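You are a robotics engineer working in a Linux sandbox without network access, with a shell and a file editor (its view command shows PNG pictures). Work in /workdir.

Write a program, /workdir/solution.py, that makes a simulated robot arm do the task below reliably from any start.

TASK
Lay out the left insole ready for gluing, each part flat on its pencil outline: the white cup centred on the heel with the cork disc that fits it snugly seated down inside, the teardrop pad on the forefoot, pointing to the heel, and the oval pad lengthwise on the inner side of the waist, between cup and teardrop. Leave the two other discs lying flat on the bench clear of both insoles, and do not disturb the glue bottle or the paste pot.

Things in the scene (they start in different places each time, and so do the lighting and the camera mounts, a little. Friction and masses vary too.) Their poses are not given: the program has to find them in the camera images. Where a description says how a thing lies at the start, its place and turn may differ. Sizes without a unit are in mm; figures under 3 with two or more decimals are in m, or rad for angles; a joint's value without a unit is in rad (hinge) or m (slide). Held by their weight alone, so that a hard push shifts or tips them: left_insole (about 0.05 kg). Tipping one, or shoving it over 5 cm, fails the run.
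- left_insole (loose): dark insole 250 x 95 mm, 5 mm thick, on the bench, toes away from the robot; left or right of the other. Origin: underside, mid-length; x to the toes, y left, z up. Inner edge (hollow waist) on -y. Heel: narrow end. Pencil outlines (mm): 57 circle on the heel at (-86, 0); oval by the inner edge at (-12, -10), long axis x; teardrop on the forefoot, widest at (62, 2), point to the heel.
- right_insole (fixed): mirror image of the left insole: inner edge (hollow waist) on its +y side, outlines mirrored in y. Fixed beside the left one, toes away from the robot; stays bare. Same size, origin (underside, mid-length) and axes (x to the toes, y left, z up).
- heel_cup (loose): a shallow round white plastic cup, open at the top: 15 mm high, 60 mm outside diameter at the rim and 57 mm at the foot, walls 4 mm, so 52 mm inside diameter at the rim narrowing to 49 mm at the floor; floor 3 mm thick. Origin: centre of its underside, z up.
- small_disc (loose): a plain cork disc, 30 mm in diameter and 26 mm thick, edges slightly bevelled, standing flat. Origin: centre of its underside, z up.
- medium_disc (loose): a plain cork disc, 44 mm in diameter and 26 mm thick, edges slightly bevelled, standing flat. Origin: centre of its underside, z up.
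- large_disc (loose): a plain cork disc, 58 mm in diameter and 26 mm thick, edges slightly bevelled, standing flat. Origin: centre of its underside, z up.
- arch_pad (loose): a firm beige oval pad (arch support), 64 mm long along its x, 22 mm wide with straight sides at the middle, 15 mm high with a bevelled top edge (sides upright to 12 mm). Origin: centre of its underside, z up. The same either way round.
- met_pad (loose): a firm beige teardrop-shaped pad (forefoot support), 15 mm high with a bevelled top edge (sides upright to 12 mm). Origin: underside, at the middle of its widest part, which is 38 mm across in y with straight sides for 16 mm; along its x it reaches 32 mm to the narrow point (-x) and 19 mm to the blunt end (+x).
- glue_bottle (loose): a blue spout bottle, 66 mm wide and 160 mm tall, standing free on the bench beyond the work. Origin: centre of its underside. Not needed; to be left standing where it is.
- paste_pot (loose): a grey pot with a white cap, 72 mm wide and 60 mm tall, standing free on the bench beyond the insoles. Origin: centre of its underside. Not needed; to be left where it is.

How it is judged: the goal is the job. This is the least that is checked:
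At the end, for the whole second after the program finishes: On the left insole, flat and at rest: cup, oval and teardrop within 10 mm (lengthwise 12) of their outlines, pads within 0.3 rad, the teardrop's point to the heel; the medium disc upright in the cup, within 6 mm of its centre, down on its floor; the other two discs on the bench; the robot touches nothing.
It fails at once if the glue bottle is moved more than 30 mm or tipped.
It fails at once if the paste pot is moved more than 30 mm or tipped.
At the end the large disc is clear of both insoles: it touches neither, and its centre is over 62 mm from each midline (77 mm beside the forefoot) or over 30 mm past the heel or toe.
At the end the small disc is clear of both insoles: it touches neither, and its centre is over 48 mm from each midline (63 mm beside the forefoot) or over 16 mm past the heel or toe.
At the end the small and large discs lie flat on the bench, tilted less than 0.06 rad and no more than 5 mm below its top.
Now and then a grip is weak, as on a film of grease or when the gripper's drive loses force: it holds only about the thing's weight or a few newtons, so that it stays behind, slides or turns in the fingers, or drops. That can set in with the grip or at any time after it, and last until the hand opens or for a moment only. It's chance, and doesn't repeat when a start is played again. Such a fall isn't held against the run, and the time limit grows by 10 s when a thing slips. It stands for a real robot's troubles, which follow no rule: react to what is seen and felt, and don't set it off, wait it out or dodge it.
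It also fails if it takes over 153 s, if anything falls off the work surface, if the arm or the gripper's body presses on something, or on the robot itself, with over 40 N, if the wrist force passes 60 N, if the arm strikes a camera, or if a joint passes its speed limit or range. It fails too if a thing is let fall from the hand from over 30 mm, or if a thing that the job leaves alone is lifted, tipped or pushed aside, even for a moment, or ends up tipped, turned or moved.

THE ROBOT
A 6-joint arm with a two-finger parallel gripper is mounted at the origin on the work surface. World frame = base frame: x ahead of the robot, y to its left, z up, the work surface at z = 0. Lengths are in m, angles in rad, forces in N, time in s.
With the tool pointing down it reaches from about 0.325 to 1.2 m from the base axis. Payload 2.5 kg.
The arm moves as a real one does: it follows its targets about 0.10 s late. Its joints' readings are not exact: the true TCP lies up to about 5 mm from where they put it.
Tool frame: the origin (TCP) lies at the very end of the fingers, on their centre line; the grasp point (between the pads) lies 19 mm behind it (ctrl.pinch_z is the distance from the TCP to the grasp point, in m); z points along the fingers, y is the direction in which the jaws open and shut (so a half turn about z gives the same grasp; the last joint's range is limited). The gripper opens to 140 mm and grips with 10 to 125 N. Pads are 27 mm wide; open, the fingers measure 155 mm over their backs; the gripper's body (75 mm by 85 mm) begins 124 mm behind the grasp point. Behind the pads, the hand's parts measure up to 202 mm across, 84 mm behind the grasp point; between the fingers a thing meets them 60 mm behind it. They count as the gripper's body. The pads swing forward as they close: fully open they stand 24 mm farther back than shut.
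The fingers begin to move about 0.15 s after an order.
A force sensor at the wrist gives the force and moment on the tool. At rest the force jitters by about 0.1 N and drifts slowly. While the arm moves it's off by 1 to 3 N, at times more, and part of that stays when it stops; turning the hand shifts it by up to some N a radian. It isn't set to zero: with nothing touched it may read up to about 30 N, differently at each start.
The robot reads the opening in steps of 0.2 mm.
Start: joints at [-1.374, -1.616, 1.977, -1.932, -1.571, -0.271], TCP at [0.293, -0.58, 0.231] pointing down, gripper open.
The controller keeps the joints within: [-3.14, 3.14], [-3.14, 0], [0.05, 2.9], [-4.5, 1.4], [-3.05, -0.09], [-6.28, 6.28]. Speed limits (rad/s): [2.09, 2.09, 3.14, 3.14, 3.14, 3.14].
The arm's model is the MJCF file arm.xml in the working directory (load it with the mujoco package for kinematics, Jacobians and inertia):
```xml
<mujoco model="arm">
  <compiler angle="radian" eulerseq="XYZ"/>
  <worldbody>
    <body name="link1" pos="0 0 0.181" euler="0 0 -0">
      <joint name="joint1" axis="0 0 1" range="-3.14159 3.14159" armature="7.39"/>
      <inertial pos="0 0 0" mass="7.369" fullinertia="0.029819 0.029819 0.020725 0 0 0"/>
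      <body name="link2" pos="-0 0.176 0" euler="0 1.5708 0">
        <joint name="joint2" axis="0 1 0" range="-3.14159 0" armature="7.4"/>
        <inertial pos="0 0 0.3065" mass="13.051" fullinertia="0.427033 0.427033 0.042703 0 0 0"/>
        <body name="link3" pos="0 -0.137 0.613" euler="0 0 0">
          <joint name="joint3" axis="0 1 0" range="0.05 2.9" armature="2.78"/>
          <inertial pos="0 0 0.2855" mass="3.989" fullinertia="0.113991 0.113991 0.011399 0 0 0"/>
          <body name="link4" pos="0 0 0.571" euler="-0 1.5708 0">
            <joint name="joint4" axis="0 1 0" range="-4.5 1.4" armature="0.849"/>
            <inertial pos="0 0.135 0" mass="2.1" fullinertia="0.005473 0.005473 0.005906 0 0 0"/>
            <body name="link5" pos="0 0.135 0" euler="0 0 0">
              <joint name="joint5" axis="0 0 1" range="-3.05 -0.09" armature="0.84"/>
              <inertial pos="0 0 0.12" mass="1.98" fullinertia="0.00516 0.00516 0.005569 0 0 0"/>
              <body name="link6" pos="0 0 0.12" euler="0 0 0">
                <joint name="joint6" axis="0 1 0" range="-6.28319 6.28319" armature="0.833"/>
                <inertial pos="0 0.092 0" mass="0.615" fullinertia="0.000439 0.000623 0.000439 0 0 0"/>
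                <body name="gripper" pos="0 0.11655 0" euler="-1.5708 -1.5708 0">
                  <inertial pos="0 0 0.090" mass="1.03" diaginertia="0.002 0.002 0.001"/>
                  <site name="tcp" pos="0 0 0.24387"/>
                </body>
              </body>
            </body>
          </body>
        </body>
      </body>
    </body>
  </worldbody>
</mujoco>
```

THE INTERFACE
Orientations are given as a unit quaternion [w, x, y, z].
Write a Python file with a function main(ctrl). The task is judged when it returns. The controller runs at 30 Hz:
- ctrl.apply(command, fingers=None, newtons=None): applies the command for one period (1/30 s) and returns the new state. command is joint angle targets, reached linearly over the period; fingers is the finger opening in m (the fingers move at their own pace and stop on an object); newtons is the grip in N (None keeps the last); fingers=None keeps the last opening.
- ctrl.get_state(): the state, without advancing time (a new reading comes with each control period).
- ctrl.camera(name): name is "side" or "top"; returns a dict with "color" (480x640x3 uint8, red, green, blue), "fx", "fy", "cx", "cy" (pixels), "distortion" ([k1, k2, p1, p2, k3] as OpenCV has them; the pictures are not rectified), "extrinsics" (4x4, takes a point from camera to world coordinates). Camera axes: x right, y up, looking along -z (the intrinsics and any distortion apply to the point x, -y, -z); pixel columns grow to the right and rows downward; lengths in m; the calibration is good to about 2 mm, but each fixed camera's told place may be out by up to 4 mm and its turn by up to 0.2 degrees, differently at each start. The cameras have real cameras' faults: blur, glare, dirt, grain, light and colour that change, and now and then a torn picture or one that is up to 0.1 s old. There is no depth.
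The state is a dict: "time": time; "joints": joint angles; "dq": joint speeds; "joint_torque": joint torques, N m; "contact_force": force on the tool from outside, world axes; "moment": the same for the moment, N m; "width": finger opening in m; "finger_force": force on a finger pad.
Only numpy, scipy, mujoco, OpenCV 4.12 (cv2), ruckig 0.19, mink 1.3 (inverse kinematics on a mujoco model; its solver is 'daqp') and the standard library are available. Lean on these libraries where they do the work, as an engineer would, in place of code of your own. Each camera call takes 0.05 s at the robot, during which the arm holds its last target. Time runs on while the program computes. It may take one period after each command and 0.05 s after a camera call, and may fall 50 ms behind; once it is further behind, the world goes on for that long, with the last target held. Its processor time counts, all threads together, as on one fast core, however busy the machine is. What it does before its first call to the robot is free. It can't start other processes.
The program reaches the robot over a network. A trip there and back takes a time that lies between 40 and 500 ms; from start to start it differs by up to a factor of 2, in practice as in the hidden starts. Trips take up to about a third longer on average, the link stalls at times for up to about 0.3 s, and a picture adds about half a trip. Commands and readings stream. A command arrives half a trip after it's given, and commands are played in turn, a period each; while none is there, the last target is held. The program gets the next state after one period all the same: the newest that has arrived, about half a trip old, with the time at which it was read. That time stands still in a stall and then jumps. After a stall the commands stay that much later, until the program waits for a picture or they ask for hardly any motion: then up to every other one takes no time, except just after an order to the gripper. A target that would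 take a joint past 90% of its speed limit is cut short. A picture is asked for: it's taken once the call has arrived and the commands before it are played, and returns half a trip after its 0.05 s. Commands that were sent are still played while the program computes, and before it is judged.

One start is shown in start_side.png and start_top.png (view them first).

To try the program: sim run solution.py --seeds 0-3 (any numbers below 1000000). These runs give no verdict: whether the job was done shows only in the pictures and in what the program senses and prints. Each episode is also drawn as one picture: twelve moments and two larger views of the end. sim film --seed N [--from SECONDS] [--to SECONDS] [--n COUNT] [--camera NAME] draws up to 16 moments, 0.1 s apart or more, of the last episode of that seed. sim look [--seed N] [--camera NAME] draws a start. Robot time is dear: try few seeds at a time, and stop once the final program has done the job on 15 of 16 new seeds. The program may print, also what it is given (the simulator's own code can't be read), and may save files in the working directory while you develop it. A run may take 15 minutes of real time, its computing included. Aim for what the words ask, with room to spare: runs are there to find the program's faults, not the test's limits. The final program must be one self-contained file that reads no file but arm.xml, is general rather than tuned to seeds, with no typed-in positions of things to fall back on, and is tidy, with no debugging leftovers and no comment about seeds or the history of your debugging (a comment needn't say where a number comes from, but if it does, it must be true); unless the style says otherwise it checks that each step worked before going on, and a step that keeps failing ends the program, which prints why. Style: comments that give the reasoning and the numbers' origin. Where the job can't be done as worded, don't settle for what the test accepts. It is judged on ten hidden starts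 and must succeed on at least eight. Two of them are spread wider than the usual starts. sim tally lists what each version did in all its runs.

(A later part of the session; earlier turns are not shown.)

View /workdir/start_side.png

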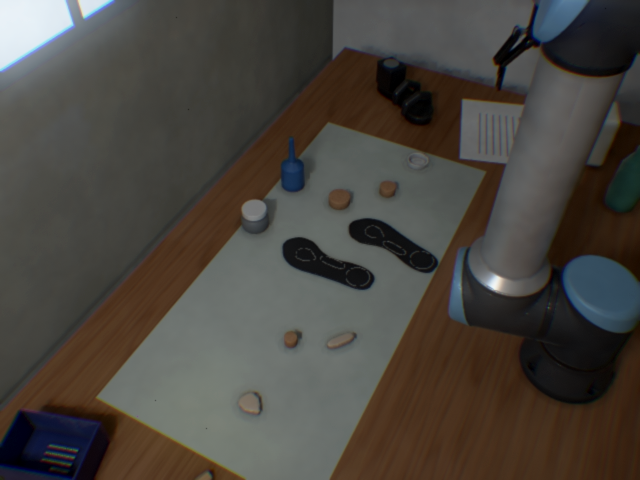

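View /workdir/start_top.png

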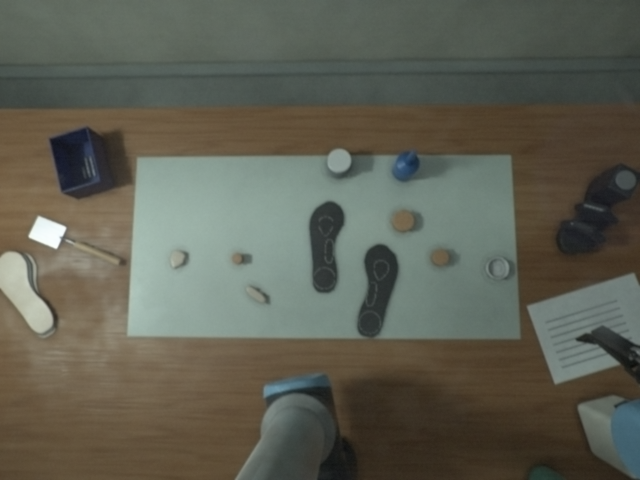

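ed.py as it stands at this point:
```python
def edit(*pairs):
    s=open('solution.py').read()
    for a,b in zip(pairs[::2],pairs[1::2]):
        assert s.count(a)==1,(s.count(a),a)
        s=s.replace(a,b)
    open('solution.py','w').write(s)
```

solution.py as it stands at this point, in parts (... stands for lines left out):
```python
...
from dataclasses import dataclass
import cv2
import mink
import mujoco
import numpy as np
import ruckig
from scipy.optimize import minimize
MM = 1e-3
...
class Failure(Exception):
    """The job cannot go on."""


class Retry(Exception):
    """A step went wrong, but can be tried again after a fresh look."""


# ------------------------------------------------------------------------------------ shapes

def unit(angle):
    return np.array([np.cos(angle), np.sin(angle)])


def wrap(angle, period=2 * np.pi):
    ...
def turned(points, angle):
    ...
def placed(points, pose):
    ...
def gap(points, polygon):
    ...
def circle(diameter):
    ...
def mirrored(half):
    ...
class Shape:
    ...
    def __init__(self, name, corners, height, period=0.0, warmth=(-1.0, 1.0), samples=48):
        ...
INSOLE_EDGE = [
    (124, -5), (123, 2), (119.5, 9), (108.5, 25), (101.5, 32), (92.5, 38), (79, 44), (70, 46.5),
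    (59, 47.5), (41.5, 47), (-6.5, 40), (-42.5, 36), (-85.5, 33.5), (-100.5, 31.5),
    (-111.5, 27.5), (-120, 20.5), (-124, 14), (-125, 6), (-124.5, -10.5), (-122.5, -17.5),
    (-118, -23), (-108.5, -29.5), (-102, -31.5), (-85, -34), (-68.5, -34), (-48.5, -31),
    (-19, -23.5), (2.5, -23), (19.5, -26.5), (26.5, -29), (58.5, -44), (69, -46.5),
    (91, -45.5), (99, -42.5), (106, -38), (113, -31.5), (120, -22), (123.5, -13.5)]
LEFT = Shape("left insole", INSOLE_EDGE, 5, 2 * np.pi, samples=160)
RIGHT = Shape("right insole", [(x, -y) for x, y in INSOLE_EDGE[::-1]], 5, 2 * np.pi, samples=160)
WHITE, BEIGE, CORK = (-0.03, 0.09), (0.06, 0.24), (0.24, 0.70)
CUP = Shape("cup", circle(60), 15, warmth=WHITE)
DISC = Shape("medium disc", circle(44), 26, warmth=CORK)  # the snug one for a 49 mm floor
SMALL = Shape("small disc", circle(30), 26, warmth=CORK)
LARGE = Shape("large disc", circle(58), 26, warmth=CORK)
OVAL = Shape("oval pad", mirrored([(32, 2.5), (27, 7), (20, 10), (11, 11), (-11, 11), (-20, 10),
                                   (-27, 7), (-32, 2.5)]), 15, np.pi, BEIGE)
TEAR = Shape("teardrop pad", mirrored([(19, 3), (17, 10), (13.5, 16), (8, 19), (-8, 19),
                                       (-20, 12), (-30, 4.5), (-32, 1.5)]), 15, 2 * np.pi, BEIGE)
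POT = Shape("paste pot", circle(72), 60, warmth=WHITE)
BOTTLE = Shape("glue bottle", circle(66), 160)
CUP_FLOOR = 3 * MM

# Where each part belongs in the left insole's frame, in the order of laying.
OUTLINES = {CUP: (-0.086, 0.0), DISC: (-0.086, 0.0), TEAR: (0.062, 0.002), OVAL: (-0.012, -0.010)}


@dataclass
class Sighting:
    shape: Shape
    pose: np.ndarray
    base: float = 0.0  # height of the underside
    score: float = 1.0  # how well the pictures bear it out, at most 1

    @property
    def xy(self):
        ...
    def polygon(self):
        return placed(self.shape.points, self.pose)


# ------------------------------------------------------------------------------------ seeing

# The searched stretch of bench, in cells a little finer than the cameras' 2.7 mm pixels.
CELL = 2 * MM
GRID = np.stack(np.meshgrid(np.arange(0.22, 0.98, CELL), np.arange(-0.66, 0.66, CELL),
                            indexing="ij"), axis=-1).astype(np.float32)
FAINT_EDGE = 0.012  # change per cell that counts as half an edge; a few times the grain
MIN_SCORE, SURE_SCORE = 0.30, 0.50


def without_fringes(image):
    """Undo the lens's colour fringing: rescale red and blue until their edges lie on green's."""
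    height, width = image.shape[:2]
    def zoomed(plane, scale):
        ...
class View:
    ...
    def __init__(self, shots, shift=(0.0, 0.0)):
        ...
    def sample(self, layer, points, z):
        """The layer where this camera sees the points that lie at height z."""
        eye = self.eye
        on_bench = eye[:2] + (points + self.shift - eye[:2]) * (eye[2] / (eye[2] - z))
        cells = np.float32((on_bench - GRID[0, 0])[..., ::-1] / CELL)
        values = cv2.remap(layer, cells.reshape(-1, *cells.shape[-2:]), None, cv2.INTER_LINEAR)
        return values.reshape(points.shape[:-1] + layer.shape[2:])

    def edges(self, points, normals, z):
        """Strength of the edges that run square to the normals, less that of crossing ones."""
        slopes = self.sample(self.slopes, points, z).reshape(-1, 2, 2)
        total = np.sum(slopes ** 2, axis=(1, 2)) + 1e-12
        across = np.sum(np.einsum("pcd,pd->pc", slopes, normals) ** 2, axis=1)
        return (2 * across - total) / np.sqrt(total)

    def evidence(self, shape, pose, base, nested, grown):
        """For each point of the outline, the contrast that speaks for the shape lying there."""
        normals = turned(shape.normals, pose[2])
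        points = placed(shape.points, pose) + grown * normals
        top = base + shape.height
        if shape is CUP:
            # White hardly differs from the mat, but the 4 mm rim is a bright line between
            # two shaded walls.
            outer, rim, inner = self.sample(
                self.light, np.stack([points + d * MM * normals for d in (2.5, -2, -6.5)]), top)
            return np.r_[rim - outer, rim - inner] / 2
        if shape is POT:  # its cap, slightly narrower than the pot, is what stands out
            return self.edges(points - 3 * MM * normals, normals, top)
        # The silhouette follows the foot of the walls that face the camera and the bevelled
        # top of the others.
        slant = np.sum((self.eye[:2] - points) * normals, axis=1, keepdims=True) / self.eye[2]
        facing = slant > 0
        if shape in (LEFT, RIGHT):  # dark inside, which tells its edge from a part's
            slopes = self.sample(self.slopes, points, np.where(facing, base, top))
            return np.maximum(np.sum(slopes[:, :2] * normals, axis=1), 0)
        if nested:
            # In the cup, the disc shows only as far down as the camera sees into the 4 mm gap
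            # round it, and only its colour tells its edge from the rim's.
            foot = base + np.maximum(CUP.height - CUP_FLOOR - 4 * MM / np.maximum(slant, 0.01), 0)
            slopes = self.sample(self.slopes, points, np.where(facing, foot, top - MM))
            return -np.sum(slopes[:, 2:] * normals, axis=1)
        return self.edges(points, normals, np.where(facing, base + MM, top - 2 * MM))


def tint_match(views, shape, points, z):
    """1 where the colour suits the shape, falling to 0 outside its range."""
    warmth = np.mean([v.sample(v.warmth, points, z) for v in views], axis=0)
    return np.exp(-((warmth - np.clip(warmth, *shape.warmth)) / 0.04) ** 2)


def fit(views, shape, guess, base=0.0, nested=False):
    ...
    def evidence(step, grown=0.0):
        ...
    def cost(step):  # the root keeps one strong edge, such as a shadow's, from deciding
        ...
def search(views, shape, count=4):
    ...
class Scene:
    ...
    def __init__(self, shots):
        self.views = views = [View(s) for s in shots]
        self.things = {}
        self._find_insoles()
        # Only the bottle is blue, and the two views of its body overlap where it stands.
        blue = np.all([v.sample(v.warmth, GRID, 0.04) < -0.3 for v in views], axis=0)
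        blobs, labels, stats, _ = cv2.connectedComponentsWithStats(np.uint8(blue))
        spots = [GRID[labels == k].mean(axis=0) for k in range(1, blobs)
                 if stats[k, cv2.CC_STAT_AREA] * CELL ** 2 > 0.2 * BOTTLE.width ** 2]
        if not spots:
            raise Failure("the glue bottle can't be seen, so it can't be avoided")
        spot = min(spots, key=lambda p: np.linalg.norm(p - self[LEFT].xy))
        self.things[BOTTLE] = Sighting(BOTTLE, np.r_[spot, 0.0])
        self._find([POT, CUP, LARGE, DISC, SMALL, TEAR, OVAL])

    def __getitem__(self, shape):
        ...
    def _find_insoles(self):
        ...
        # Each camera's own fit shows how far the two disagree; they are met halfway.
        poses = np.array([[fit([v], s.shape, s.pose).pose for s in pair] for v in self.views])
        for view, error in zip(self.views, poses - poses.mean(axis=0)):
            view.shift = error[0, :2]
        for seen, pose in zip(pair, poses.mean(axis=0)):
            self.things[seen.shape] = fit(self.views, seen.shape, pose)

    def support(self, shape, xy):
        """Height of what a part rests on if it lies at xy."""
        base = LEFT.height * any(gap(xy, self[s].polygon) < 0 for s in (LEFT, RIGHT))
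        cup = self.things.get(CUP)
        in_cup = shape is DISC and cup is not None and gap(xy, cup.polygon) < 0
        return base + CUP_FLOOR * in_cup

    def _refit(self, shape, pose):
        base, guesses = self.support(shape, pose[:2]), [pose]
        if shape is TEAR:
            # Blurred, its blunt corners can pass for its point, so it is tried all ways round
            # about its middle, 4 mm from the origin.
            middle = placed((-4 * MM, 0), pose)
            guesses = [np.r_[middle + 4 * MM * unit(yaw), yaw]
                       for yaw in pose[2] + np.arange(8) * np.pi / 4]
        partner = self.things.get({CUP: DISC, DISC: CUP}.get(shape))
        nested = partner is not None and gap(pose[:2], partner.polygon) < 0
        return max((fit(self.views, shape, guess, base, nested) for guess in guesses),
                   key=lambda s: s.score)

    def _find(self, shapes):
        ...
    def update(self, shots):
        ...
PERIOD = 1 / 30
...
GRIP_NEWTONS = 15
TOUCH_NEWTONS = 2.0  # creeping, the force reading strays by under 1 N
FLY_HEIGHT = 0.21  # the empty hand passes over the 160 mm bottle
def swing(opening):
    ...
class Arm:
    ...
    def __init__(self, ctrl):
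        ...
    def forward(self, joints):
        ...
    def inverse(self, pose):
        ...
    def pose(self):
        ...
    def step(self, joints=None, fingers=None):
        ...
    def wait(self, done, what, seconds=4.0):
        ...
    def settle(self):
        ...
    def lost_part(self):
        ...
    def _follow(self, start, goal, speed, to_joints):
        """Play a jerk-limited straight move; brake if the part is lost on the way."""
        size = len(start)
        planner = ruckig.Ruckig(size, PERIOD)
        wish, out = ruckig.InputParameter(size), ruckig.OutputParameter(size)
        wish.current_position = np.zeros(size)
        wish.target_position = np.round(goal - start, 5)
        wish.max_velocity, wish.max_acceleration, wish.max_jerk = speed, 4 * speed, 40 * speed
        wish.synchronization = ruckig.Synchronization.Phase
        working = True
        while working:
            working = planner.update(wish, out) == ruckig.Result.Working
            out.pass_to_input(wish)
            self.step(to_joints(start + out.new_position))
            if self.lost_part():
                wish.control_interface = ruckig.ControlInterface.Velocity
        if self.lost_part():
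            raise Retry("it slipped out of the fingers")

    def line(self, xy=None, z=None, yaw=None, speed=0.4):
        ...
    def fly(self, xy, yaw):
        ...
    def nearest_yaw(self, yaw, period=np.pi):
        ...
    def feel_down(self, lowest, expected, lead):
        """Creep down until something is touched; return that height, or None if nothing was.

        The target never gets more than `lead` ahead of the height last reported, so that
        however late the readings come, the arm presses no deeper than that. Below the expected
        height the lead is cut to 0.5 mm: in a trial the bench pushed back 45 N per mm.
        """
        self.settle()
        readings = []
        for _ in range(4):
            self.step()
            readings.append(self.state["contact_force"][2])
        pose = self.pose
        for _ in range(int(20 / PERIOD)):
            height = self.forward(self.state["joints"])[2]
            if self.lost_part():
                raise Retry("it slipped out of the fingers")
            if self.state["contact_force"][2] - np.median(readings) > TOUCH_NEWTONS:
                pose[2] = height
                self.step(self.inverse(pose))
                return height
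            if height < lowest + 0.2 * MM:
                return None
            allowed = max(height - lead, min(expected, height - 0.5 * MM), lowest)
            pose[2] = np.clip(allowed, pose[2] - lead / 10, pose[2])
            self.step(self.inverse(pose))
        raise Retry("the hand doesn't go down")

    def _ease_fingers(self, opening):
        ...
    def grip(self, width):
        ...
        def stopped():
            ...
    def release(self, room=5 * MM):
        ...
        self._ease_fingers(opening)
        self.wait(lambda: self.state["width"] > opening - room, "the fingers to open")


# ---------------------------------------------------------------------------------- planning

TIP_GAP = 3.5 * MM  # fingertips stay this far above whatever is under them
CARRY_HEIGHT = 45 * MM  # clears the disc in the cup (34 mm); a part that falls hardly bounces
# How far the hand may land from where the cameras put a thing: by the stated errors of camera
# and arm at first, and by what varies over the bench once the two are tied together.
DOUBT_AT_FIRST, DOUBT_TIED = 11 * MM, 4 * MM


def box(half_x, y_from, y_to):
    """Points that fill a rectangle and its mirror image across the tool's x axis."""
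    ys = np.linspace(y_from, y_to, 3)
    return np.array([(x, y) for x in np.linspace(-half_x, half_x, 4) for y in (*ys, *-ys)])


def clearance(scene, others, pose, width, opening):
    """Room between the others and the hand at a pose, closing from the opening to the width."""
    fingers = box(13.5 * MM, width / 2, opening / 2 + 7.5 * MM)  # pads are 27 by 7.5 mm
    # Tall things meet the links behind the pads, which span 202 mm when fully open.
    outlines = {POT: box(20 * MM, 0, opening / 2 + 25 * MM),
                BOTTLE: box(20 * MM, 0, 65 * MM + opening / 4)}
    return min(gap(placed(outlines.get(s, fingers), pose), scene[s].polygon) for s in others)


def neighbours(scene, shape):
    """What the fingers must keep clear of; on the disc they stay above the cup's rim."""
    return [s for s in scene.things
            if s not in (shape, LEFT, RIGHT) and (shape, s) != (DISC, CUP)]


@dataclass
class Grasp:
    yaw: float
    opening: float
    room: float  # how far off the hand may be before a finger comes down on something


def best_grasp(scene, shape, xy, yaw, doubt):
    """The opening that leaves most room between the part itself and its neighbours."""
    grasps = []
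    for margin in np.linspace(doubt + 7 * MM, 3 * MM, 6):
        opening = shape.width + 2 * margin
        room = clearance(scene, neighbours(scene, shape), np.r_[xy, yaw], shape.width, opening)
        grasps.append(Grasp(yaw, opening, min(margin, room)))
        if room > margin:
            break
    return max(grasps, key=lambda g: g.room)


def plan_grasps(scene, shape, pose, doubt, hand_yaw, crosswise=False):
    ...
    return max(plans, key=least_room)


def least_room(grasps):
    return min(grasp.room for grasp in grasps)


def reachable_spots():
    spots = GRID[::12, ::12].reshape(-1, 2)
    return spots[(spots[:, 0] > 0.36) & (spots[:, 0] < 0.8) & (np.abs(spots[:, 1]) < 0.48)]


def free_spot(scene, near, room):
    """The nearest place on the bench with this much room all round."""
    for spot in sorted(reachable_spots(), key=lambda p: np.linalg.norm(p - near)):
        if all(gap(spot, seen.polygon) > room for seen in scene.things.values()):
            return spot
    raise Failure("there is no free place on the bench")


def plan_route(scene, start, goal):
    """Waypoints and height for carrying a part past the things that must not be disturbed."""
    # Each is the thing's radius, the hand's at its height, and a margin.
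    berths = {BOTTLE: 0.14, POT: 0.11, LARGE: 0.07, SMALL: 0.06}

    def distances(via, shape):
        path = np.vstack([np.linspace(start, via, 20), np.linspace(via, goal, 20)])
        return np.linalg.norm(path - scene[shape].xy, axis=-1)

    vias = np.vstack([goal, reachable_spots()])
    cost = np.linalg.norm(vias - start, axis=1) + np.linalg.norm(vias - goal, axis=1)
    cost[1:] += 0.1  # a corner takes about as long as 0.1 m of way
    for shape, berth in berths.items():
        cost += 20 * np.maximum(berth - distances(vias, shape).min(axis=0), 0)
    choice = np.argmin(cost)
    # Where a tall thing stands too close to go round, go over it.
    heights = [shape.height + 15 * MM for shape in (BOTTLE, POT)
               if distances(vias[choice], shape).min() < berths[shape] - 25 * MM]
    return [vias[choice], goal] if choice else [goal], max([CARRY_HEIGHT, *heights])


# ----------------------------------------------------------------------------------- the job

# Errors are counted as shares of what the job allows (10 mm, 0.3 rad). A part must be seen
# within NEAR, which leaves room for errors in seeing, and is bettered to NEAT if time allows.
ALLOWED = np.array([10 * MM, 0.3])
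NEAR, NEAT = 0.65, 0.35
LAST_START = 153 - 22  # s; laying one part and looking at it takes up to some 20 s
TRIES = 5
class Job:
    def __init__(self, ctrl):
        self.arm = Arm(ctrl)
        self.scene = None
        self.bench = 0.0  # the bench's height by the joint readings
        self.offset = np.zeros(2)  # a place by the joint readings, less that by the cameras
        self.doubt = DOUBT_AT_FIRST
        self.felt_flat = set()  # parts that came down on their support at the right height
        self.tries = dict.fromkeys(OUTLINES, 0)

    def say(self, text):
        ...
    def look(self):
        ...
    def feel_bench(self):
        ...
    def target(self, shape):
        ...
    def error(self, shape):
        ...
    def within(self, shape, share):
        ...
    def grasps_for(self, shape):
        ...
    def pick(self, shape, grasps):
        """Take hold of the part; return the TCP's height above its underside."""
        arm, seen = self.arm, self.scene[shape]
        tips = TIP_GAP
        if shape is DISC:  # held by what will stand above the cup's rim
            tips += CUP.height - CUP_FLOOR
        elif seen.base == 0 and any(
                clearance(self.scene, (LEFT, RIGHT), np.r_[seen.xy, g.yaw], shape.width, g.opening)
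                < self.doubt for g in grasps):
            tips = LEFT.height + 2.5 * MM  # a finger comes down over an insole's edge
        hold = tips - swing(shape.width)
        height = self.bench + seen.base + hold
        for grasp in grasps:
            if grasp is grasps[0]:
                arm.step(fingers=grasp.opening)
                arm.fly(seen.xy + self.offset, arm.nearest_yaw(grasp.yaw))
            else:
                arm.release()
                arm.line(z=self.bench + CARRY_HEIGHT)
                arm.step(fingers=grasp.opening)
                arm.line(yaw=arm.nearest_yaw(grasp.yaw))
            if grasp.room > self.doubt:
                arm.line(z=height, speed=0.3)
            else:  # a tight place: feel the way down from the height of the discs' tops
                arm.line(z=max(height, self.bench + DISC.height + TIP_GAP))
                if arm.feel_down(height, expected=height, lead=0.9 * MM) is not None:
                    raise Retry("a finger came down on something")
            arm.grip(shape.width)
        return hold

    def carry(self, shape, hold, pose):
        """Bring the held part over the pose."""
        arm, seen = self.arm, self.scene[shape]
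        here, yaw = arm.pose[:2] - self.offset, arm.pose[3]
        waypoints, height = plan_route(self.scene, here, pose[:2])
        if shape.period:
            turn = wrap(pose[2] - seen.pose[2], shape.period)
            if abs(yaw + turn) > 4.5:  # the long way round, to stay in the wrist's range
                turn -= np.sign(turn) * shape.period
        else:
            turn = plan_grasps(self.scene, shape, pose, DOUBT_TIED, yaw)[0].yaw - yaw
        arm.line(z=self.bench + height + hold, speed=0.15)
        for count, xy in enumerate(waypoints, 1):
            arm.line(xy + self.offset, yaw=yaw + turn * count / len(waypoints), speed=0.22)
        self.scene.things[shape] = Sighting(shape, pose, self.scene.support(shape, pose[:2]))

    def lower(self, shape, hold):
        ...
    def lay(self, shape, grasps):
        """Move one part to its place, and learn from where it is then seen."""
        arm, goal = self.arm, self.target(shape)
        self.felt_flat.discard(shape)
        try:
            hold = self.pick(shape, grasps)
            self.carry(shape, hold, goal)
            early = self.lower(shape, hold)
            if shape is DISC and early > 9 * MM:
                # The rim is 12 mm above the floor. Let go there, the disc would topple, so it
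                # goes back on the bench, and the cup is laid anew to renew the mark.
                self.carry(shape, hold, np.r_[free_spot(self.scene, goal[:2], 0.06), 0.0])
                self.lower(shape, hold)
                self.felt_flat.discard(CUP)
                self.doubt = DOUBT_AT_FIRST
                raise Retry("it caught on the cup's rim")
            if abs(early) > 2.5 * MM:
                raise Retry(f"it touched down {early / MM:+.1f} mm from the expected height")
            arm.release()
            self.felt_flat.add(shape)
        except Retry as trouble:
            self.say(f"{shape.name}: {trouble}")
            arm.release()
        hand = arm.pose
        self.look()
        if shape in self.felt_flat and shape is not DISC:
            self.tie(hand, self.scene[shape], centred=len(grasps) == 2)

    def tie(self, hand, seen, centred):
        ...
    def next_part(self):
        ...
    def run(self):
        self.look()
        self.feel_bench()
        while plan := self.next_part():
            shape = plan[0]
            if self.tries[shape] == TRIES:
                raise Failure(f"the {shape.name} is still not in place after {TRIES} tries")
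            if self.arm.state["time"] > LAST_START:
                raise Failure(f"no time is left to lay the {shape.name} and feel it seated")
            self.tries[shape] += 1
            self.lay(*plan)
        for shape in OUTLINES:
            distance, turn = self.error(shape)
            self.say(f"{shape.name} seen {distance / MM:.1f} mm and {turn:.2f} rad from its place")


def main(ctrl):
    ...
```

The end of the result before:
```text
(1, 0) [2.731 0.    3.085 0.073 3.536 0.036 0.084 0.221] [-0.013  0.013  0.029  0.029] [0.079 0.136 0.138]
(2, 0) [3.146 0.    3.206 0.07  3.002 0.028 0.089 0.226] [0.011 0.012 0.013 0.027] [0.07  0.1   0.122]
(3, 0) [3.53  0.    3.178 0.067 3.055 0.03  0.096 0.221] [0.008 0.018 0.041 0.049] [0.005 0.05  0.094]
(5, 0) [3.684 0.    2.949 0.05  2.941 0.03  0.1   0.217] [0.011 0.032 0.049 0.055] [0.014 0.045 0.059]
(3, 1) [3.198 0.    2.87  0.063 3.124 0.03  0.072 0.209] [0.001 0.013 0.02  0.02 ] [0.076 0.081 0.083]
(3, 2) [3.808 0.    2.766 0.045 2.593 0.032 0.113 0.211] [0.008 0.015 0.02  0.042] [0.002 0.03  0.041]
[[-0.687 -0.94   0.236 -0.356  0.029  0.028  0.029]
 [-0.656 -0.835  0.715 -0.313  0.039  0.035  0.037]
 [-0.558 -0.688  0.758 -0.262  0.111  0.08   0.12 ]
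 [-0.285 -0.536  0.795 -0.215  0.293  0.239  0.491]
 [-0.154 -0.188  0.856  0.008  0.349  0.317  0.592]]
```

```bash
cd /workdir; python - <<'E'
from ed import edit
s=open('solution.py').read()
def between(a,b): return s[s.index(a):s.index(b)]
edit("(0.06, 0.24), (0.24, 0.70)","(0.06, 0.22), (0.22, 0.70)",
"def edges(self, points, normals, z):","def edges(self, points, normals, z, colour_weight=1):",
"points, z).reshape(-1, 2, 2)\n","points, z).reshape(-1, 2, 2) * [[1], [colour_weight]]\n",
'''        return self.edges(points, normals, np.where(facing, base + MM, top - 2 * MM))
''','''        # Beige has a third of cork's warmth, and needs it weighted to outvote its own shadow.
        return self.edges(points, normals, np.where(facing, base + MM, top - 2 * MM),
                          colour_weight=3 if shape.warmth == BEIGE else 1)
''',
'''    return np.exp(-((warmth - np.clip(warmth, *shape.warmth)) / 0.04) ** 2)
''','''    match = np.exp(-((warmth - np.clip(warmth, *shape.warmth)) / 0.04) ** 2)
    if shape.warmth == WHITE:  # or the pencil circle on a dark heel would pass for the cup's rim
        match *= np.mean([v.sample(v.light, points, z) for v in views], axis=0) > 0.55
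    return match
''',
between("        # Only the bottle is blue","        self._find([POT"),"        self._find_bottle()\n",
'''    def support(self''','''    def _find_bottle(self):
        """It is the one blue thing in the work area, and stands where both views show blue."""
        warmth = np.max([cv2.blur(v.sample(v.warmth, GRID, 0.04), (25, 25)) for v in self.views], 0)
        spot = np.argmin(warmth[WORK_AREA])
        if warmth[WORK_AREA][spot] > -0.08:
            raise Retry("the glue bottle can't be seen, so it can't be avoided")
        self.things[BOTTLE] = Sighting(BOTTLE, np.r_[GRID[WORK_AREA][spot], 0.0])

    def partner(self, shape, xy):
        """The cup that the disc is in if it lies at xy, or the other way round; else None."""
        other = {CUP: DISC, DISC: CUP}.get(shape)
        return other if other in self.things and gap(xy, self[other].polygon) < 0 else None

    def support(self''',
'''        cup = self.things.get(CUP)
        in_cup = shape is DISC and cup is not None and gap(xy, cup.polygon) < 0
        return base + CUP_FLOOR * in_cup
''','''        return base + CUP_FLOOR * (self.partner(shape, xy) is CUP)
''',
'''        partner = self.things.get({CUP: DISC, DISC: CUP}.get(shape))
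        nested = partner is not None and gap(pose[:2], partner.polygon) < 0
''','''        nested = self.partner(shape, pose[:2]) is not None
''',
'''FAINT_EDGE = 0.012''','''WORK_AREA = (GRID[..., 0] > 0.36) & (np.abs(GRID[..., 1]) < 0.48)  # the part in easy reach
FAINT_EDGE = 0.012''',
between("def neighbours","@dataclass\nclass Grasp"),"",
'''    grasps = []
''','''    others = set(scene.things) - {shape, scene.partner(shape, xy), LEFT, RIGHT}
    grasps = []
''',"clearance(scene, neighbours(scene, shape), ","clearance(scene, others, ",
between("def reachable_spots","def free_spot"),"",
"sorted(reachable_spots(), ","sorted(SPOTS, ",
between("def plan_route","# ----------------------------------------------------------------------------------- the job"),
'''def plan_route(scene, shape, start, goal):
    """Waypoints and height for carrying a part.

    It goes round other things where it can, and no higher than it must, so that if it slips it
    hits nothing and lands the right way up.
    """
    vias = np.vstack([goal, SPOTS])
    paths = np.vstack([np.linspace(start, vias, 25), np.linspace(vias, goal, 25)])
    cost = np.linalg.norm(vias - start, axis=1) + np.linalg.norm(vias - goal, axis=1)
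    cost[1:] += 0.1  # a corner takes about as long as 0.1 m of way
    heights = np.full(len(vias), 25 * MM)
    for other in set(scene.things) - {shape, LEFT, RIGHT}:
        # The reach of the turning hand with its part, which is wider higher up.
        reach = {BOTTLE: 0.085, POT: 0.06}.get(other, 0.045)
        room = (np.linalg.norm(paths - scene[other].xy, axis=-1).min(axis=0)
                - np.abs(other.points).max() - reach)
        cost += 20 * np.maximum(0.015 - room, 0)
        # 12 mm is as far as a part can slide down and still be held.
        heights = np.maximum(heights, (room < 0) * (scene[other].base + other.height + 12 * MM))
    choice = np.argmin(cost)
    return [vias[choice], goal] if choice else [goal], heights[choice]


''',
"plan_route(self.scene, here","plan_route(self.scene, shape, here",
'''CARRY_HEIGHT = 45 * MM  # clears the disc in the cup (34 mm); a part that falls hardly bounces
''','''TURN_HEIGHT = 45 * MM  # the open hand turns above the highest part, the disc in the cup (34 mm)
SPOTS = GRID[::15, ::15][WORK_AREA[::15, ::15]]  # places to touch, set down or turn a corner
''',"self.bench + CARRY_HEIGHT","self.bench + TURN_HEIGHT",
'''# ------------------------------------------------------------------------------------ shapes''',
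'''class Slip(Retry):
    def __init__(self):
        super().__init__("it slipped out of the fingers")


# ------------------------------------------------------------------------------------ shapes''',
'''        if self.lost_part():
            raise Retry("it slipped out of the fingers")

''','''        if self.lost_part():
            raise Slip()

''','''                raise Retry("it slipped out of the fingers")''','''                raise Slip()''',
'''        self.tries = dict''','''        self.extra_time = 0.0  # the time limit grows by 10 s with each slip
        self.tries = dict''',
'''            self.say(f"{shape.name}: {trouble}")
''','''            self.say(f"{shape.name}: {trouble}")
            self.extra_time += 10 * isinstance(trouble, Slip)
''',
'''> LAST_START:''','''> LAST_START + self.extra_time:''',
"self.bench + DISC.height + TIP_GAP))","self.bench + seen.base + DISC.height + 5 * MM))",
'''        for shape in OUTLINES:
            distance, turn = self.error(shape)
''','''        for shape in (SMALL, LARGE):
            if min(gap(self.scene[shape].polygon, self.scene[s].polygon)
                   for s in (LEFT, RIGHT)) < 10 * MM:
                raise Failure(f"the parts are laid, but the {shape.name} lies against an insole")
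        for shape in OUTLINES:
            distance, turn = self.error(shape)
''')
E
cat solution.py hooks.txt > dbg.py; sim run dbg.py --seeds 8-11 --film | cut -c1-200
```

```text
seed 8: stopped at 21.18 s: the program stopped with an error, or used up its computing time (21.18 s, 1.76 s of it while the program computed)
  peaks (forces smoothed over 0.04 s; joint_speed as a share of its limit): {'wrist_N': 20.18, 'joint_speed': 0.6}
  printed:
    Traceback (most recent call last):
      File "/workdir/dbg.py", line 916, in main
        _main(ctrl)
        ~~~~~^^^^^^
      File "/workdir/dbg.py", line 880, in main
        job.run()
        ~~~~~~~^^
      File "/workdir/dbg.py", line 867, in run
        self.lay(*plan)
        ~~~~~~~~^^^^^^^
      File "/workdir/dbg.py", line 811, in lay
        early = self.lower(shape, hold)
      File "/workdir/dbg.py", line 894, in g
        r=f(self,*a,**k); after(self,r,*a,**k); return r
      File "/workdir/dbg.py", line 800, in lower
        self.arm.line(z=rest + (15 if shape is DISC else 8) * MM, speed=0.15)
        ~~~~~~~~~~~~~^^^^^^^^^^^^^^^^^^^^^^^^^^^^^^^^^^^^^^^^^^^^^^^^^^^^^^^^
      File "/workdir/dbg.py", line 506, in line
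        self._follow(now, goal, np.array([speed, speed, speed, 1.7]), self.inverse)
        ~~~~~~~~~~~~^^^^^^^^^^^^^^^^^^^^^^^^^^^^^^^^^^^^^^^^^^^^^^^^^^^^^^^^^^^^^^^
      File "/workdir/dbg.py", line 493, in _follow
        working = planner.update(wish, out) == ruckig.Result.Working
                  ~~~~~~~~~~~~~~^^^^^^^^^^^
    ruckig.RuckigError: 
    [ruckig] error in step 1, dof: 2 input: 
    inp.synchronization = Synchronization.Phase
    inp.current_position = [0, 0, 0, 0]
    inp.current_velocity = [0, 0, 0, 0]
    inp.current_acceleration = [0, 0, 0, 0]
    inp.target_position = [0, 0, -0.012, 0]
    inp.target_velocity = [0, 0, 0, 0]
    inp.target_acceleration = [0, 0, 0, 0]
    inp.max_velocity = [0.15, 0.15, 0.15, 1.7]
    inp.max_acceleration = [0.6, 0.6, 0.6, 6.8]
    inp.max_jerk = [6, 6, 6, 68]
    inp.max_position = [inf, inf, inf, inf]
    inp.min_position = [-inf, -inf, -inf, -inf]
    
    tag 45521
      3.8 s: look cup(19.0,-292.1)0.68 med(-68.0,231.7)0.71 tea(72.4,121.6,-1.03)0.84 ova(-204.0,-359.4,0.39)0.72 sma(-5.5,-448.2)0.84 lar(-17.6,299.2)0.88 L[0.5237 0.073  0.1052] off[0. 0.]
     10.2 s: bench 2.1
     18.9 s:   picked cup hold 0.3 w 58.2 F 14.4 room 18
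seed 9: stopped at 22.72 s: the program stopped with an error, or used up its computing time (22.72 s, 1.84 s of it while the program computed)
  peaks (forces smoothed over 0.04 s; joint_speed as a share of its limit): {'wrist_N': 14.77, 'joint_speed': 0.6}
  printed:
    Traceback (most recent call last):
      File "/workdir/dbg.py", line 916, in main
        _main(ctrl)
        ~~~~~^^^^^^
      File "/workdir/dbg.py", line 880, in main
        job.run()
        ~~~~~~~^^
      File "/workdir/dbg.py", line 867, in run
        self.lay(*plan)
        ~~~~~~~~^^^^^^^
      File "/workdir/dbg.py", line 811, in lay
        early = self.lower(shape, hold)
      File "/workdir/dbg.py", line 894, in g
        r=f(self,*a,**k); after(self,r,*a,**k); return r
      File "/workdir/dbg.py", line 800, in lower
        self.arm.line(z=rest + (15 if shape is DISC else 8) * MM, speed=0.15)
        ~~~~~~~~~~~~~^^^^^^^^^^^^^^^^^^^^^^^^^^^^^^^^^^^^^^^^^^^^^^^^^^^^^^^^
      File "/workdir/dbg.py", line 506, in line
        self._follow(now, goal, np.array([speed, speed, speed, 1.7]), self.inverse)
        ~~~~~~~~~~~~^^^^^^^^^^^^^^^^^^^^^^^^^^^^^^^^^^^^^^^^^^^^^^^^^^^^^^^^^^^^^^^
      File "/workdir/dbg.py", line 493, in _follow
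        working = planner.update(wish, out) == ruckig.Result.Working
                  ~~~~~~~~~~~~~~^^^^^^^^^^^
    ruckig.RuckigError: 
    [ruckig] error in step 1, dof: 2 input: 
    inp.synchronization = Synchronization.Phase
    inp.current_position = [0, 0, 0, 0]
    inp.current_velocity = [0, 0, 0, 0]
    inp.current_acceleration = [0, 0, 0, 0]
    inp.target_position = [0, 0, -0.012, 0]
    inp.target_velocity = [0, 0, 0, 0]
    inp.target_acceleration = [0, 0, 0, 0]
    inp.max_velocity = [0.15, 0.15, 0.15, 1.7]
    inp.max_acceleration = [0.6, 0.6, 0.6, 6.8]
    inp.max_jerk = [6, 6, 6, 68]
    inp.max_position = [inf, inf, inf, inf]
    inp.min_position = [-inf, -inf, -inf, -inf]
    
    tag 16548
      4.0 s: look cup(-154.3,-415.5)0.43 med(39.4,299.0)0.85 tea(-50.7,345.9,-0.15)0.81 ova(-66.1,-100.4,-1.40)0.90 sma(59.6,306.1)0.84 lar(-270.5,-212.6)0.79 L[ 0.5958 -0.0147  0.1018] off[0. 0.]
     10.2 s: bench 2.2
     18.8 s:   picked cup hold 0.3 w 59.2 F 14.5 room 18
seed 10: stopped at 21.97 s: the program stopped with an error, or used up its computing time (21.97 s, 3.08 s of it while the program computed)
  peaks (forces smoothed over 0.04 s; joint_speed as a share of its limit): {'wrist_N': 17.1, 'joint_speed': 0.6}
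  printed:
    Traceback (most recent call last):
      File "/workdir/dbg.py", line 916, in main
        _main(ctrl)
        ~~~~~^^^^^^
      File "/workdir/dbg.py", line 880, in main
        job.run()
        ~~~~~~~^^
      File "/workdir/dbg.py", line 867, in run
        self.lay(*plan)
        ~~~~~~~~^^^^^^^
      File "/workdir/dbg.py", line 811, in lay
        early = self.lower(shape, hold)
      File "/workdir/dbg.py", line 894, in g
        r=f(self,*a,**k); after(self,r,*a,**k); return r
      File "/workdir/dbg.py", line 800, in lower
        self.arm.line(z=rest + (15 if shape is DISC else 8) * MM, speed=0.15)
        ~~~~~~~~~~~~~^^^^^^^^^^^^^^^^^^^^^^^^^^^^^^^^^^^^^^^^^^^^^^^^^^^^^^^^
      File "/workdir/dbg.py", line 506, in line
        self._follow(now, goal, np.array([speed, speed, speed, 1.7]), self.inverse)
        ~~~~~~~~~~~~^^^^^^^^^^^^^^^^^^^^^^^^^^^^^^^^^^^^^^^^^^^^^^^^^^^^^^^^^^^^^^^
      File "/workdir/dbg.py", line 493, in _follow
        working = planner.update(wish, out) == ruckig.Result.Working
                  ~~~~~~~~~~~~~~^^^^^^^^^^^
    ruckig.RuckigError: 
    [ruckig] error in step 1, dof: 2 input: 
    inp.synchronization = Synchronization.Phase
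    inp.current_position = [0, 0, 0, 0]
    inp.current_velocity = [0, 0, 0, 0]
    inp.current_acceleration = [0, 0, 0, 0]
    inp.target_position = [0, 0, -0.012, 0]
    inp.target_velocity = [0, 0, 0, 0]
    inp.target_acceleration = [0, 0, 0, 0]
    inp.max_velocity = [0.15, 0.15, 0.15, 1.7]
    inp.max_acceleration = [0.6, 0.6, 0.6, 6.8]
    inp.max_jerk = [6, 6, 6, 68]
    inp.max_position = [inf, inf, inf, inf]
    inp.min_position = [-inf, -inf, -inf, -inf]
    
    tag 92101
      5.2 s: look cup(-52.0,159.7)0.66 med(13.6,-666.3)0.75 tea(-23.7,-317.2,1.08)0.90 ova(34.6,137.7,0.94)0.82 sma(-65.0,-468.5)0.82 lar(-156.0,275.6)0.84 L[ 0.5745  0.1483 -0.1254] off[0. 0.]
     12.1 s: bench 2.1
     20.2 s:   picked cup hold 0.3 w 58.4 F 14.5 room 18
seed 11: stopped at 19.48 s: the program stopped with an error, or used up its computing time (19.48 s, 1.81 s of it while the program computed)
  peaks (forces smoothed over 0.04 s; joint_speed as a share of its limit): {'wrist_N': 26.22, 'joint_speed': 0.57}
  printed:
    Traceback (most recent call last):
      File "/workdir/dbg.py", line 916, in main
        _main(ctrl)
        ~~~~~^^^^^^
      File "/workdir/dbg.py", line 880, in main
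        job.run()
        ~~~~~~~^^
      File "/workdir/dbg.py", line 867, in run
        self.lay(*plan)
        ~~~~~~~~^^^^^^^
      File "/workdir/dbg.py", line 811, in lay
        early = self.lower(shape, hold)
      File "/workdir/dbg.py", line 894, in g
        r=f(self,*a,**k); after(self,r,*a,**k); return r
      File "/workdir/dbg.py", line 800, in lower
        self.arm.line(z=rest + (15 if shape is DISC else 8) * MM, speed=0.15)
        ~~~~~~~~~~~~~^^^^^^^^^^^^^^^^^^^^^^^^^^^^^^^^^^^^^^^^^^^^^^^^^^^^^^^^
      File "/workdir/dbg.py", line 506, in line
        self._follow(now, goal, np.array([speed, speed, speed, 1.7]), self.inverse)
        ~~~~~~~~~~~~^^^^^^^^^^^^^^^^^^^^^^^^^^^^^^^^^^^^^^^^^^^^^^^^^^^^^^^^^^^^^^^
      File "/workdir/dbg.py", line 493, in _follow
        working = planner.update(wish, out) == ruckig.Result.Working
                  ~~~~~~~~~~~~~~^^^^^^^^^^^
    ruckig.RuckigError: 
    [ruckig] error in step 1, dof: 2 input: 
    inp.synchronization = Synchronization.Phase
    inp.current_position = [0, 0, 0, 0]
    inp.current_velocity = [0, 0, 0, 0]
    inp.current_acceleration = [0, 0, 0, 0]
    inp.target_position = [0, 0, -0.012, 0]
    inp.target_velocity = [0, 0, 0, 0]
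    inp.target_acceleration = [0, 0, 0, 0]
    inp.max_velocity = [0.15, 0.15, 0.15, 1.7]
    inp.max_acceleration = [0.6, 0.6, 0.6, 6.8]
    inp.max_jerk = [6, 6, 6, 68]
    inp.max_position = [inf, inf, inf, inf]
    inp.min_position = [-inf, -inf, -inf, -inf]
    
    tag 06073
      3.6 s: look cup(-11.3,102.1)0.65 med(69.5,-471.6)0.82 tea(9.1,-448.7,-0.92)0.87 ova(99.6,169.1,0.35)0.68 sma(110.2,-583.5)0.81 lar(-120.4,233.1)0.80 L[ 0.5001  0.1299 -0.1668] off[0. 0.]
      9.8 s: bench 2.1
     18.0 s:   picked cup hold 0.3 w 59.0 F 14.3 room 18
seed 8 drawn, picture: /workdir/pics/film_24_8.png
seed 9 drawn, picture: /workdir/pics/film_24_9.png
seed 10 drawn, picture: /workdir/pics/film_24_10.png
seed 11 drawn, picture: /workdir/pics/film_24_11.png
4 run
```

```bash
cd /workdir; python - <<'E'
from ed import edit
s=open('solution.py').read()
def between(a,b): return s[s.index(a):s.index(b)]
edit(between("        size = len(start)","        working = True"),
'''        length = max(round(np.max(np.abs(goal - start) / speed), 2), 0.01)  # s at full speed
        planner = ruckig.Ruckig(1, PERIOD)
        wish, out = ruckig.InputParameter(1), ruckig.OutputParameter(1)
        wish.current_position, wish.target_position = [0.0], [length]
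        # Ruckig fails on a length just at the border between two kinds of profile; with an odd
        # jerk no rounded length falls there.
        wish.max_velocity, wish.max_acceleration, wish.max_jerk = [1.0], [4.0], [37.0]
''',"start + out.new_position)","start + (goal - start) * out.new_position[0] / length)")
import importlib,solution as P,numpy as np
class A(P.Arm):
    def __init__(s,k): s.k=k; s.t=[]
    def step(s,j): s.t.append(j[0])
    def lost_part(s): return len(s.t)>s.k
for L in np.arange(0,6,.01):
    for k in [9999]+list(range(int(L*30)+14)):
        a=A(k)
        try: a._follow(np.zeros(1),np.r_[L],np.ones(1),np.array); assert abs(a.t[-1]-L)<1e-6
        except P.Slip: assert max(a.t)<=L+1e-6
print('ok')
E
cat > peaks.py <<'E'
import sys,numpy as np
for t in sys.argv[1:]:
    l=np.loadtxt(f'data/log{t}.txt'); f=l[:,7]-np.median(l[:,7]); o=[]
    while f.max()>12:
        k=f.argmax(); o.append('%.1fs:%.0fN'%(l[k,0],f[k])); f[abs(l[:,0]-l[k,0])<2]=0
    print(t,*o)
E
python peaks.py 06073 45521; awk '$1>9.5&&$1<10.6' data/log06073.txt | awk 'NR%2'
cat solution.py hooks.txt > dbg.py; sim run dbg.py --seeds 8-11 --film | cut -c1-200
```

```text
ok
06073 10.0s:25N
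45521 10.3s:19N
9.51 400.0 60.0 2.48 -1.1 -4.9 3.06 -3.56 0.0 0.0
9.57 400.0 60.0 2.4 -1.1 -5.16 2.98 -3.56 0.0 0.0
9.63 400.0 60.0 2.29 -1.1 -5.05 3.19 -3.67 0.0 0.0
9.7 400.0 60.0 2.2 -1.1 -5.03 2.94 -3.56 0.0 0.0
9.72 400.0 60.0 2.16 -1.1 -4.98 3.05 -3.44 0.0 0.04
9.81 400.05 60.0 2.08 -1.1 -7.51 4.07 2.65 0.0 3.05
9.91 400.11 60.0 2.03 -1.1 -11.88 5.49 11.03 0.0 7.3
9.97 400.14 60.0 2.01 -1.1 -14.54 6.28 16.23 0.0 9.83
10.04 400.17 59.99 1.99 -1.1 -17.31 7.09 21.56 0.0 12.55
10.1 400.12 60.0 2.06 -1.1 -10.95 4.99 7.36 0.0 5.42
10.17 400.02 60.01 2.15 -1.1 -5.44 3.11 -3.03 -0.0 0.3
10.23 399.87 60.03 3.13 -1.1 -4.5 2.94 -5.1 4.08 0.0
10.3 399.56 60.1 7.69 -1.1 -4.76 2.61 -6.09 20.25 0.0
10.37 399.41 60.13 18.2 -1.1 -5.31 3.05 -7.16 36.89 0.0
10.44 399.59 60.08 38.05 -1.1 -5.37 4.04 -5.1 55.74 0.0
10.5 399.97 59.99 58.36 -1.1 -4.05 3.47 -5.16 70.34 0.0
10.55 400.33 59.9 77.56 -1.1 -3.94 3.41 -4.1 82.74 0.0
seed 8: ran (105.76 s, 1.95 s of it while the program computed)
  peaks (forces smoothed over 0.04 s; joint_speed as a share of its limit): {'wrist_N': 17.43, 'joint_speed': 0.65}
  printed:
    tag 45521
      3.3 s: look cup(19.0,-292.1)0.68 med(-68.0,231.7)0.71 tea(72.4,121.6,-1.03)0.84 ova(-204.0,-359.4,0.39)0.72 sma(-5.5,-448.2)0.84 lar(-17.6,299.2)0.88 L[0.5237 0.073  0.1052] off[0. 0.]
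      9.7 s: bench 2.1
     18.6 s:   picked cup hold 0.3 w 58.2 F 14.4 room 18
     24.1 s:   early 0.3 w 58.2 F 15.4
     29.1 s: look cup(-4.4,0.1)0.69 med(-67.9,231.5)0.70 tea(72.3,121.7,-1.03)0.84 ova(-204.8,-359.1,0.38)0.71 sma(-5.5,-448.2)0.84 lar(-17.7,299.2)0.88 L[0.5237 0.073  0.1052] off[0. 0.]
     32.7 s:   picked cup hold 0.3 w 57.8 F 7.2 room 11
     38.9 s:   early -2.9 w 57.8 F 7.3
     38.9 s: cup: it touched down -2.9 mm from the expected height
     44.0 s: look cup(-0.1,-0.2)0.72 med(-68.1,231.4)0.70 tea(72.4,121.7,-1.03)0.84 ova(-204.6,-359.3,0.40)0.71 sma(-5.5,-448.2)0.85 lar(-17.8,299.1)0.87 L[0.5237 0.073  0.1052] off[4.4 0.4]
     47.5 s:   picked cup hold 0.3 w 57.1 F 14.7 room 11
     51.4 s:   early 0.2 w 57.1 F 15.4
     56.3 s: look cup(0.2,-0.3)0.73 med(-67.9,231.6)0.70 tea(72.3,121.8,-1.05)0.85 ova(-204.4,-359.3,0.37)0.70 sma(-5.5,-448.2)0.85 lar(-17.8,299.1)0.88 L[0.5237 0.073  0.1052] off[4.4 0.4]
     64.1 s:   picked medium disc hold 14.0 w 42.1 F 14.5 room 11
     71.0 s:   early 0.2 w 42.1 F 15.1
     75.6 s: look cup(0.1,-0.3)0.71 med(-0.3,-1.2)0.81 tea(72.4,121.6,-1.03)0.83 ova(-204.6,-359.2,0.38)0.73 sma(-5.5,-448.2)0.84 lar(-17.7,299.2)0.87 L[0.5237 0.073  0.1052] off[4.4 0.5]
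     79.3 s:   picked teardrop pad hold 2.5 w 37.1 F 15.1 room 11
     84.0 s:   early 0.1 w 37.1 F 15.1
     88.9 s: look cup(0.2,-0.4)0.71 med(-0.2,-1.4)0.81 tea(-1.3,-1.0,-0.03)0.95 ova(-204.7,-359.5,0.39)0.72 sma(-5.5,-448.2)0.85 lar(-17.7,299.2)0.87 L[0.5237 0.073  0.1052] off[4.4 0.5]
     92.5 s:   picked oval pad hold 3.3 w 21.0 F 14.8 room 11
     98.7 s:   early 0.2 w 21.0 F 15.0
    104.3 s: look cup(0.2,-0.4)0.71 med(-0.3,-1.3)0.81 tea(-1.2,-1.0,-0.04)0.95 ova(-1.9,0.3,-0.00)0.94 sma(-5.6,-448.4)0.84 lar(-17.7,299.2)0.88 L[0.5237 0.073  0.1052] off[4.3 1. ]
    104.3 s: cup seen 0.5 mm and 0.00 rad from its place
    104.3 s: medium disc seen 1.0 mm and 0.00 rad from its place
    104.3 s: teardrop pad seen 1.6 mm and 0.04 rad from its place
    104.3 s: oval pad seen 1.9 mm and 0.00 rad from its place
    104.3 s: the insole is laid out
seed 9: ran (93.47 s, 2.54 s of it while the program computed)
  peaks (forces smoothed over 0.04 s; joint_speed as a share of its limit): {'wrist_N': 16.1, 'joint_speed': 0.6}
  printed:
    tag 16548
      4.2 s: look cup(-154.3,-415.5)0.43 med(39.4,299.0)0.85 tea(-50.7,345.9,-0.15)0.81 ova(-66.1,-100.4,-1.40)0.90 sma(59.6,306.1)0.84 lar(-270.5,-212.6)0.79 L[ 0.5958 -0.0147  0.1018] off[0. 0.]
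     10.3 s: bench 2.3
     19.1 s:   picked cup hold 0.3 w 59.2 F 14.5 room 18
     26.1 s:   early 0.3 w 59.0 F 15.4
     31.1 s: look cup(0.1,9.2)0.73 med(39.4,299.0)0.85 tea(-50.6,346.1,-0.15)0.78 ova(-66.1,-100.2,-1.40)0.88 sma(59.6,306.2)0.84 lar(-270.5,-212.6)0.79 L[ 0.5958 -0.0147  0.1018] off[0. 0.]
     34.4 s:   picked cup hold 0.3 w 57.1 F 14.7 room 11
     38.7 s:   early 0.2 w 57.1 F 15.4
     43.6 s: look cup(0.2,0.4)0.69 med(39.4,299.1)0.84 tea(-50.6,346.1,-0.15)0.80 ova(-66.2,-100.5,-1.41)0.89 sma(59.6,306.2)0.84 lar(-270.5,-212.6)0.79 L[ 0.5958 -0.0147  0.1018] off[ 0.9 -9.1]
     51.1 s:   picked medium disc hold 14.0 w 42.1 F 14.5 room 11
     58.6 s:   early 0.1 w 41.9 F 15.0
     63.4 s: look cup(-0.1,0.2)0.54 med(0.0,-1.0)0.85 tea(-50.7,345.9,-0.15)0.79 ova(-66.3,-100.3,-1.41)0.91 sma(59.6,306.2)0.83 lar(-270.2,-212.6)0.78 L[ 0.5958 -0.0147  0.1018] off[ 0.9 -9.3]
     67.2 s:   picked teardrop pad hold 2.5 w 37.1 F 15.0 room 11
     73.3 s:   early 0.2 w 37.1 F 15.2
     78.3 s: look cup(-0.2,0.3)0.55 med(0.2,-1.2)0.85 tea(1.0,-0.2,0.02)0.94 ova(-66.2,-100.1,-1.41)0.88 sma(59.6,306.1)0.84 lar(-270.3,-212.6)0.78 L[ 0.5958 -0.0147  0.1018] off[ 0.9 -9.3]
     81.5 s:   picked oval pad hold 3.3 w 21.0 F 14.8 room 11
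     87.0 s:   early 0.2 w 21.0 F 15.0
     92.0 s: look cup(-0.3,0.2)0.54 med(0.2,-1.0)0.85 tea(1.1,-0.2,0.02)0.94 ova(0.5,0.5,0.01)0.94 sma(59.4,306.2)0.83 lar(-270.5,-212.6)0.78 L[ 0.5958 -0.0147  0.1018] off[ 0.9 -9.2]
     92.0 s: cup seen 0.4 mm and 0.00 rad from its place
     92.0 s: medium disc seen 1.3 mm and 0.00 rad from its place
     92.0 s: teardrop pad seen 1.1 mm and 0.02 rad from its place
     92.0 s: oval pad seen 0.7 mm and 0.01 rad from its place
     92.0 s: the insole is laid out
seed 10: ran (95.04 s, 1.98 s of it while the program computed)
  peaks (forces smoothed over 0.04 s; joint_speed as a share of its limit): {'wrist_N': 13.93, 'joint_speed': 0.6}
  printed:
    tag 92101
      3.5 s: look cup(-52.0,159.7)0.66 med(13.6,-666.3)0.75 tea(-23.7,-317.2,1.08)0.90 ova(34.6,137.7,0.94)0.82 sma(-65.0,-468.5)0.82 lar(-156.0,275.6)0.84 L[ 0.5745  0.1483 -0.1254] off[0. 0.]
     10.3 s: bench 2.1
     18.6 s:   picked cup hold 0.3 w 58.4 F 14.5 room 18
     23.6 s:   early 0.3 w 58.4 F 15.4
     29.1 s: look cup(-5.3,4.6)0.71 med(13.4,-666.1)0.74 tea(-23.9,-317.2,1.11)0.90 ova(35.2,138.4,0.92)0.82 sma(-64.6,-468.9)0.82 lar(-156.0,275.6)0.84 L[ 0.5745  0.1483 -0.1254] off[0. 0.]
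     32.8 s:   picked cup hold 0.3 w 58.4 F 14.5 room 11
     36.8 s:   early 0.3 w 58.4 F 15.4
     41.9 s: look cup(-0.1,-0.5)0.70 med(13.4,-665.9)0.76 tea(-23.5,-317.2,1.07)0.90 ova(35.1,138.6,0.92)0.82 sma(-64.6,-468.4)0.82 lar(-156.0,275.6)0.84 L[ 0.5745  0.1483 -0.1254] off[ 4.7 -5.3]
     48.8 s:   picked medium disc hold 14.0 w 42.1 F 14.6 room 11
     58.3 s:   early 0.0 w 42.1 F 15.1
     63.5 s: look cup(0.0,-0.7)0.70 med(0.2,-2.5)0.82 tea(-23.9,-317.2,1.10)0.89 ova(35.5,139.4,0.91)0.83 sma(-64.6,-468.6)0.82 lar(-156.0,275.6)0.84 L[ 0.5745  0.1483 -0.1254] off[ 4.7 -5. ]
     66.9 s:   picked teardrop pad hold 2.5 w 37.1 F 15.0 room 11
     72.6 s:   early 0.3 w 37.1 F 15.2
     78.6 s: look cup(0.1,-0.8)0.70 med(0.2,-2.4)0.81 tea(-2.7,-1.2,-0.04)0.93 ova(35.0,138.5,0.93)0.83 sma(-64.8,-468.4)0.82 lar(-156.0,275.6)0.84 L[ 0.5745  0.1483 -0.1254] off[ 4.7 -5. ]
     82.5 s:   picked oval pad hold 3.3 w 21.0 F 14.9 room 11
     87.6 s:   early -0.1 w 21.0 F 15.2
     93.6 s: look cup(0.1,-0.8)0.70 med(0.2,-2.4)0.82 tea(-2.6,-1.0,-0.03)0.94 ova(0.8,0.3,-0.00)0.93 sma(-64.7,-468.5)0.82 lar(-156.0,275.6)0.84 L[ 0.5745  0.1483 -0.1254] off[ 4.8 -4.4]
     93.6 s: cup seen 0.9 mm and 0.00 rad from its place
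     93.6 s: medium disc seen 1.5 mm and 0.00 rad from its place
     93.6 s: teardrop pad seen 2.8 mm and 0.03 rad from its place
     93.6 s: oval pad seen 0.9 mm and 0.00 rad from its place
     93.6 s: the insole is laid out
seed 11: ran (88.69 s, 2.71 s of it while the program computed)
  peaks (forces smoothed over 0.04 s; joint_speed as a share of its limit): {'wrist_N': 19.57, 'joint_speed': 0.58}
  printed:
    tag 06073
      3.7 s: look cup(-11.3,102.1)0.65 med(69.5,-471.6)0.82 tea(9.1,-448.7,-0.92)0.87 ova(99.6,169.1,0.35)0.68 sma(110.2,-583.5)0.81 lar(-120.4,233.1)0.80 L[ 0.5001  0.1299 -0.1668] off[0. 0.]
      9.9 s: bench 2.1
     18.1 s:   picked cup hold 0.3 w 59.0 F 14.3 room 18
     22.5 s:   early 0.3 w 59.0 F 15.5
     27.3 s: look cup(-4.7,0.7)0.67 med(69.5,-471.6)0.82 tea(9.1,-449.0,-0.92)0.86 ova(98.9,169.7,0.39)0.64 sma(110.1,-583.5)0.82 lar(-120.4,233.1)0.83 L[ 0.5001  0.1299 -0.1668] off[0. 0.]
     30.9 s:   picked cup hold 0.3 w 57.3 F 14.5 room 11
     34.7 s:   early 0.2 w 57.3 F 15.5
     39.7 s: look cup(0.1,-0.3)0.70 med(69.6,-471.8)0.82 tea(9.0,-449.0,-0.93)0.86 ova(98.3,169.7,0.41)0.67 sma(110.2,-583.5)0.82 lar(-120.2,233.1)0.83 L[ 0.5001  0.1299 -0.1668] off[ 4.5 -1.5]
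     46.3 s:   picked medium disc hold 14.0 w 42.1 F 14.4 room 11
     54.4 s:   early 0.2 w 42.1 F 15.1
     59.1 s: look cup(0.1,-0.1)0.65 med(-0.1,-1.7)0.78 tea(9.0,-448.8,-0.93)0.86 ova(98.9,169.4,0.42)0.67 sma(110.3,-583.6)0.82 lar(-120.4,233.3)0.82 L[ 0.5001  0.1299 -0.1668] off[ 4.5 -1.3]
     61.9 s:   picked teardrop pad hold 2.5 w 37.1 F 14.9 room 11
     68.0 s:   early 0.1 w 37.1 F 15.0
     72.8 s: look cup(0.2,-0.2)0.66 med(-0.1,-1.7)0.78 tea(1.4,0.0,-0.05)0.93 ova(98.5,169.5,0.42)0.67 sma(110.1,-583.6)0.81 lar(-120.4,233.2)0.83 L[ 0.5001  0.1299 -0.1668] off[ 4.5 -1.3]
     76.5 s:   picked oval pad hold 3.3 w 21.2 F 14.7 room 11
     82.4 s:   early -0.1 w 21.2 F 15.0
     87.2 s: look cup(0.2,-0.2)0.66 med(-0.0,-1.9)0.78 tea(1.6,0.3,-0.05)0.92 ova(1.2,0.8,-0.03)0.92 sma(110.1,-583.4)0.81 lar(-120.3,233.2)0.82 L[ 0.5001  0.1299 -0.1668] off[ 4.5 -1.3]
     87.2 s: cup seen 0.3 mm and 0.00 rad from its place
     87.2 s: medium disc seen 1.7 mm and 0.00 rad from its place
     87.2 s: teardrop pad seen 1.7 mm and 0.05 rad from its place
     87.2 s: oval pad seen 1.5 mm and 0.03 rad from its place
     87.2 s: the insole is laid out
seed 8 drawn, picture: /workdir/pics/film_28_8.png
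seed 9 drawn, picture: /workdir/pics/film_28_9.png
seed 10 drawn, picture: /workdir/pics/film_28_10.png
seed 11 drawn, picture: /workdir/pics/film_28_11.png
4 run
```

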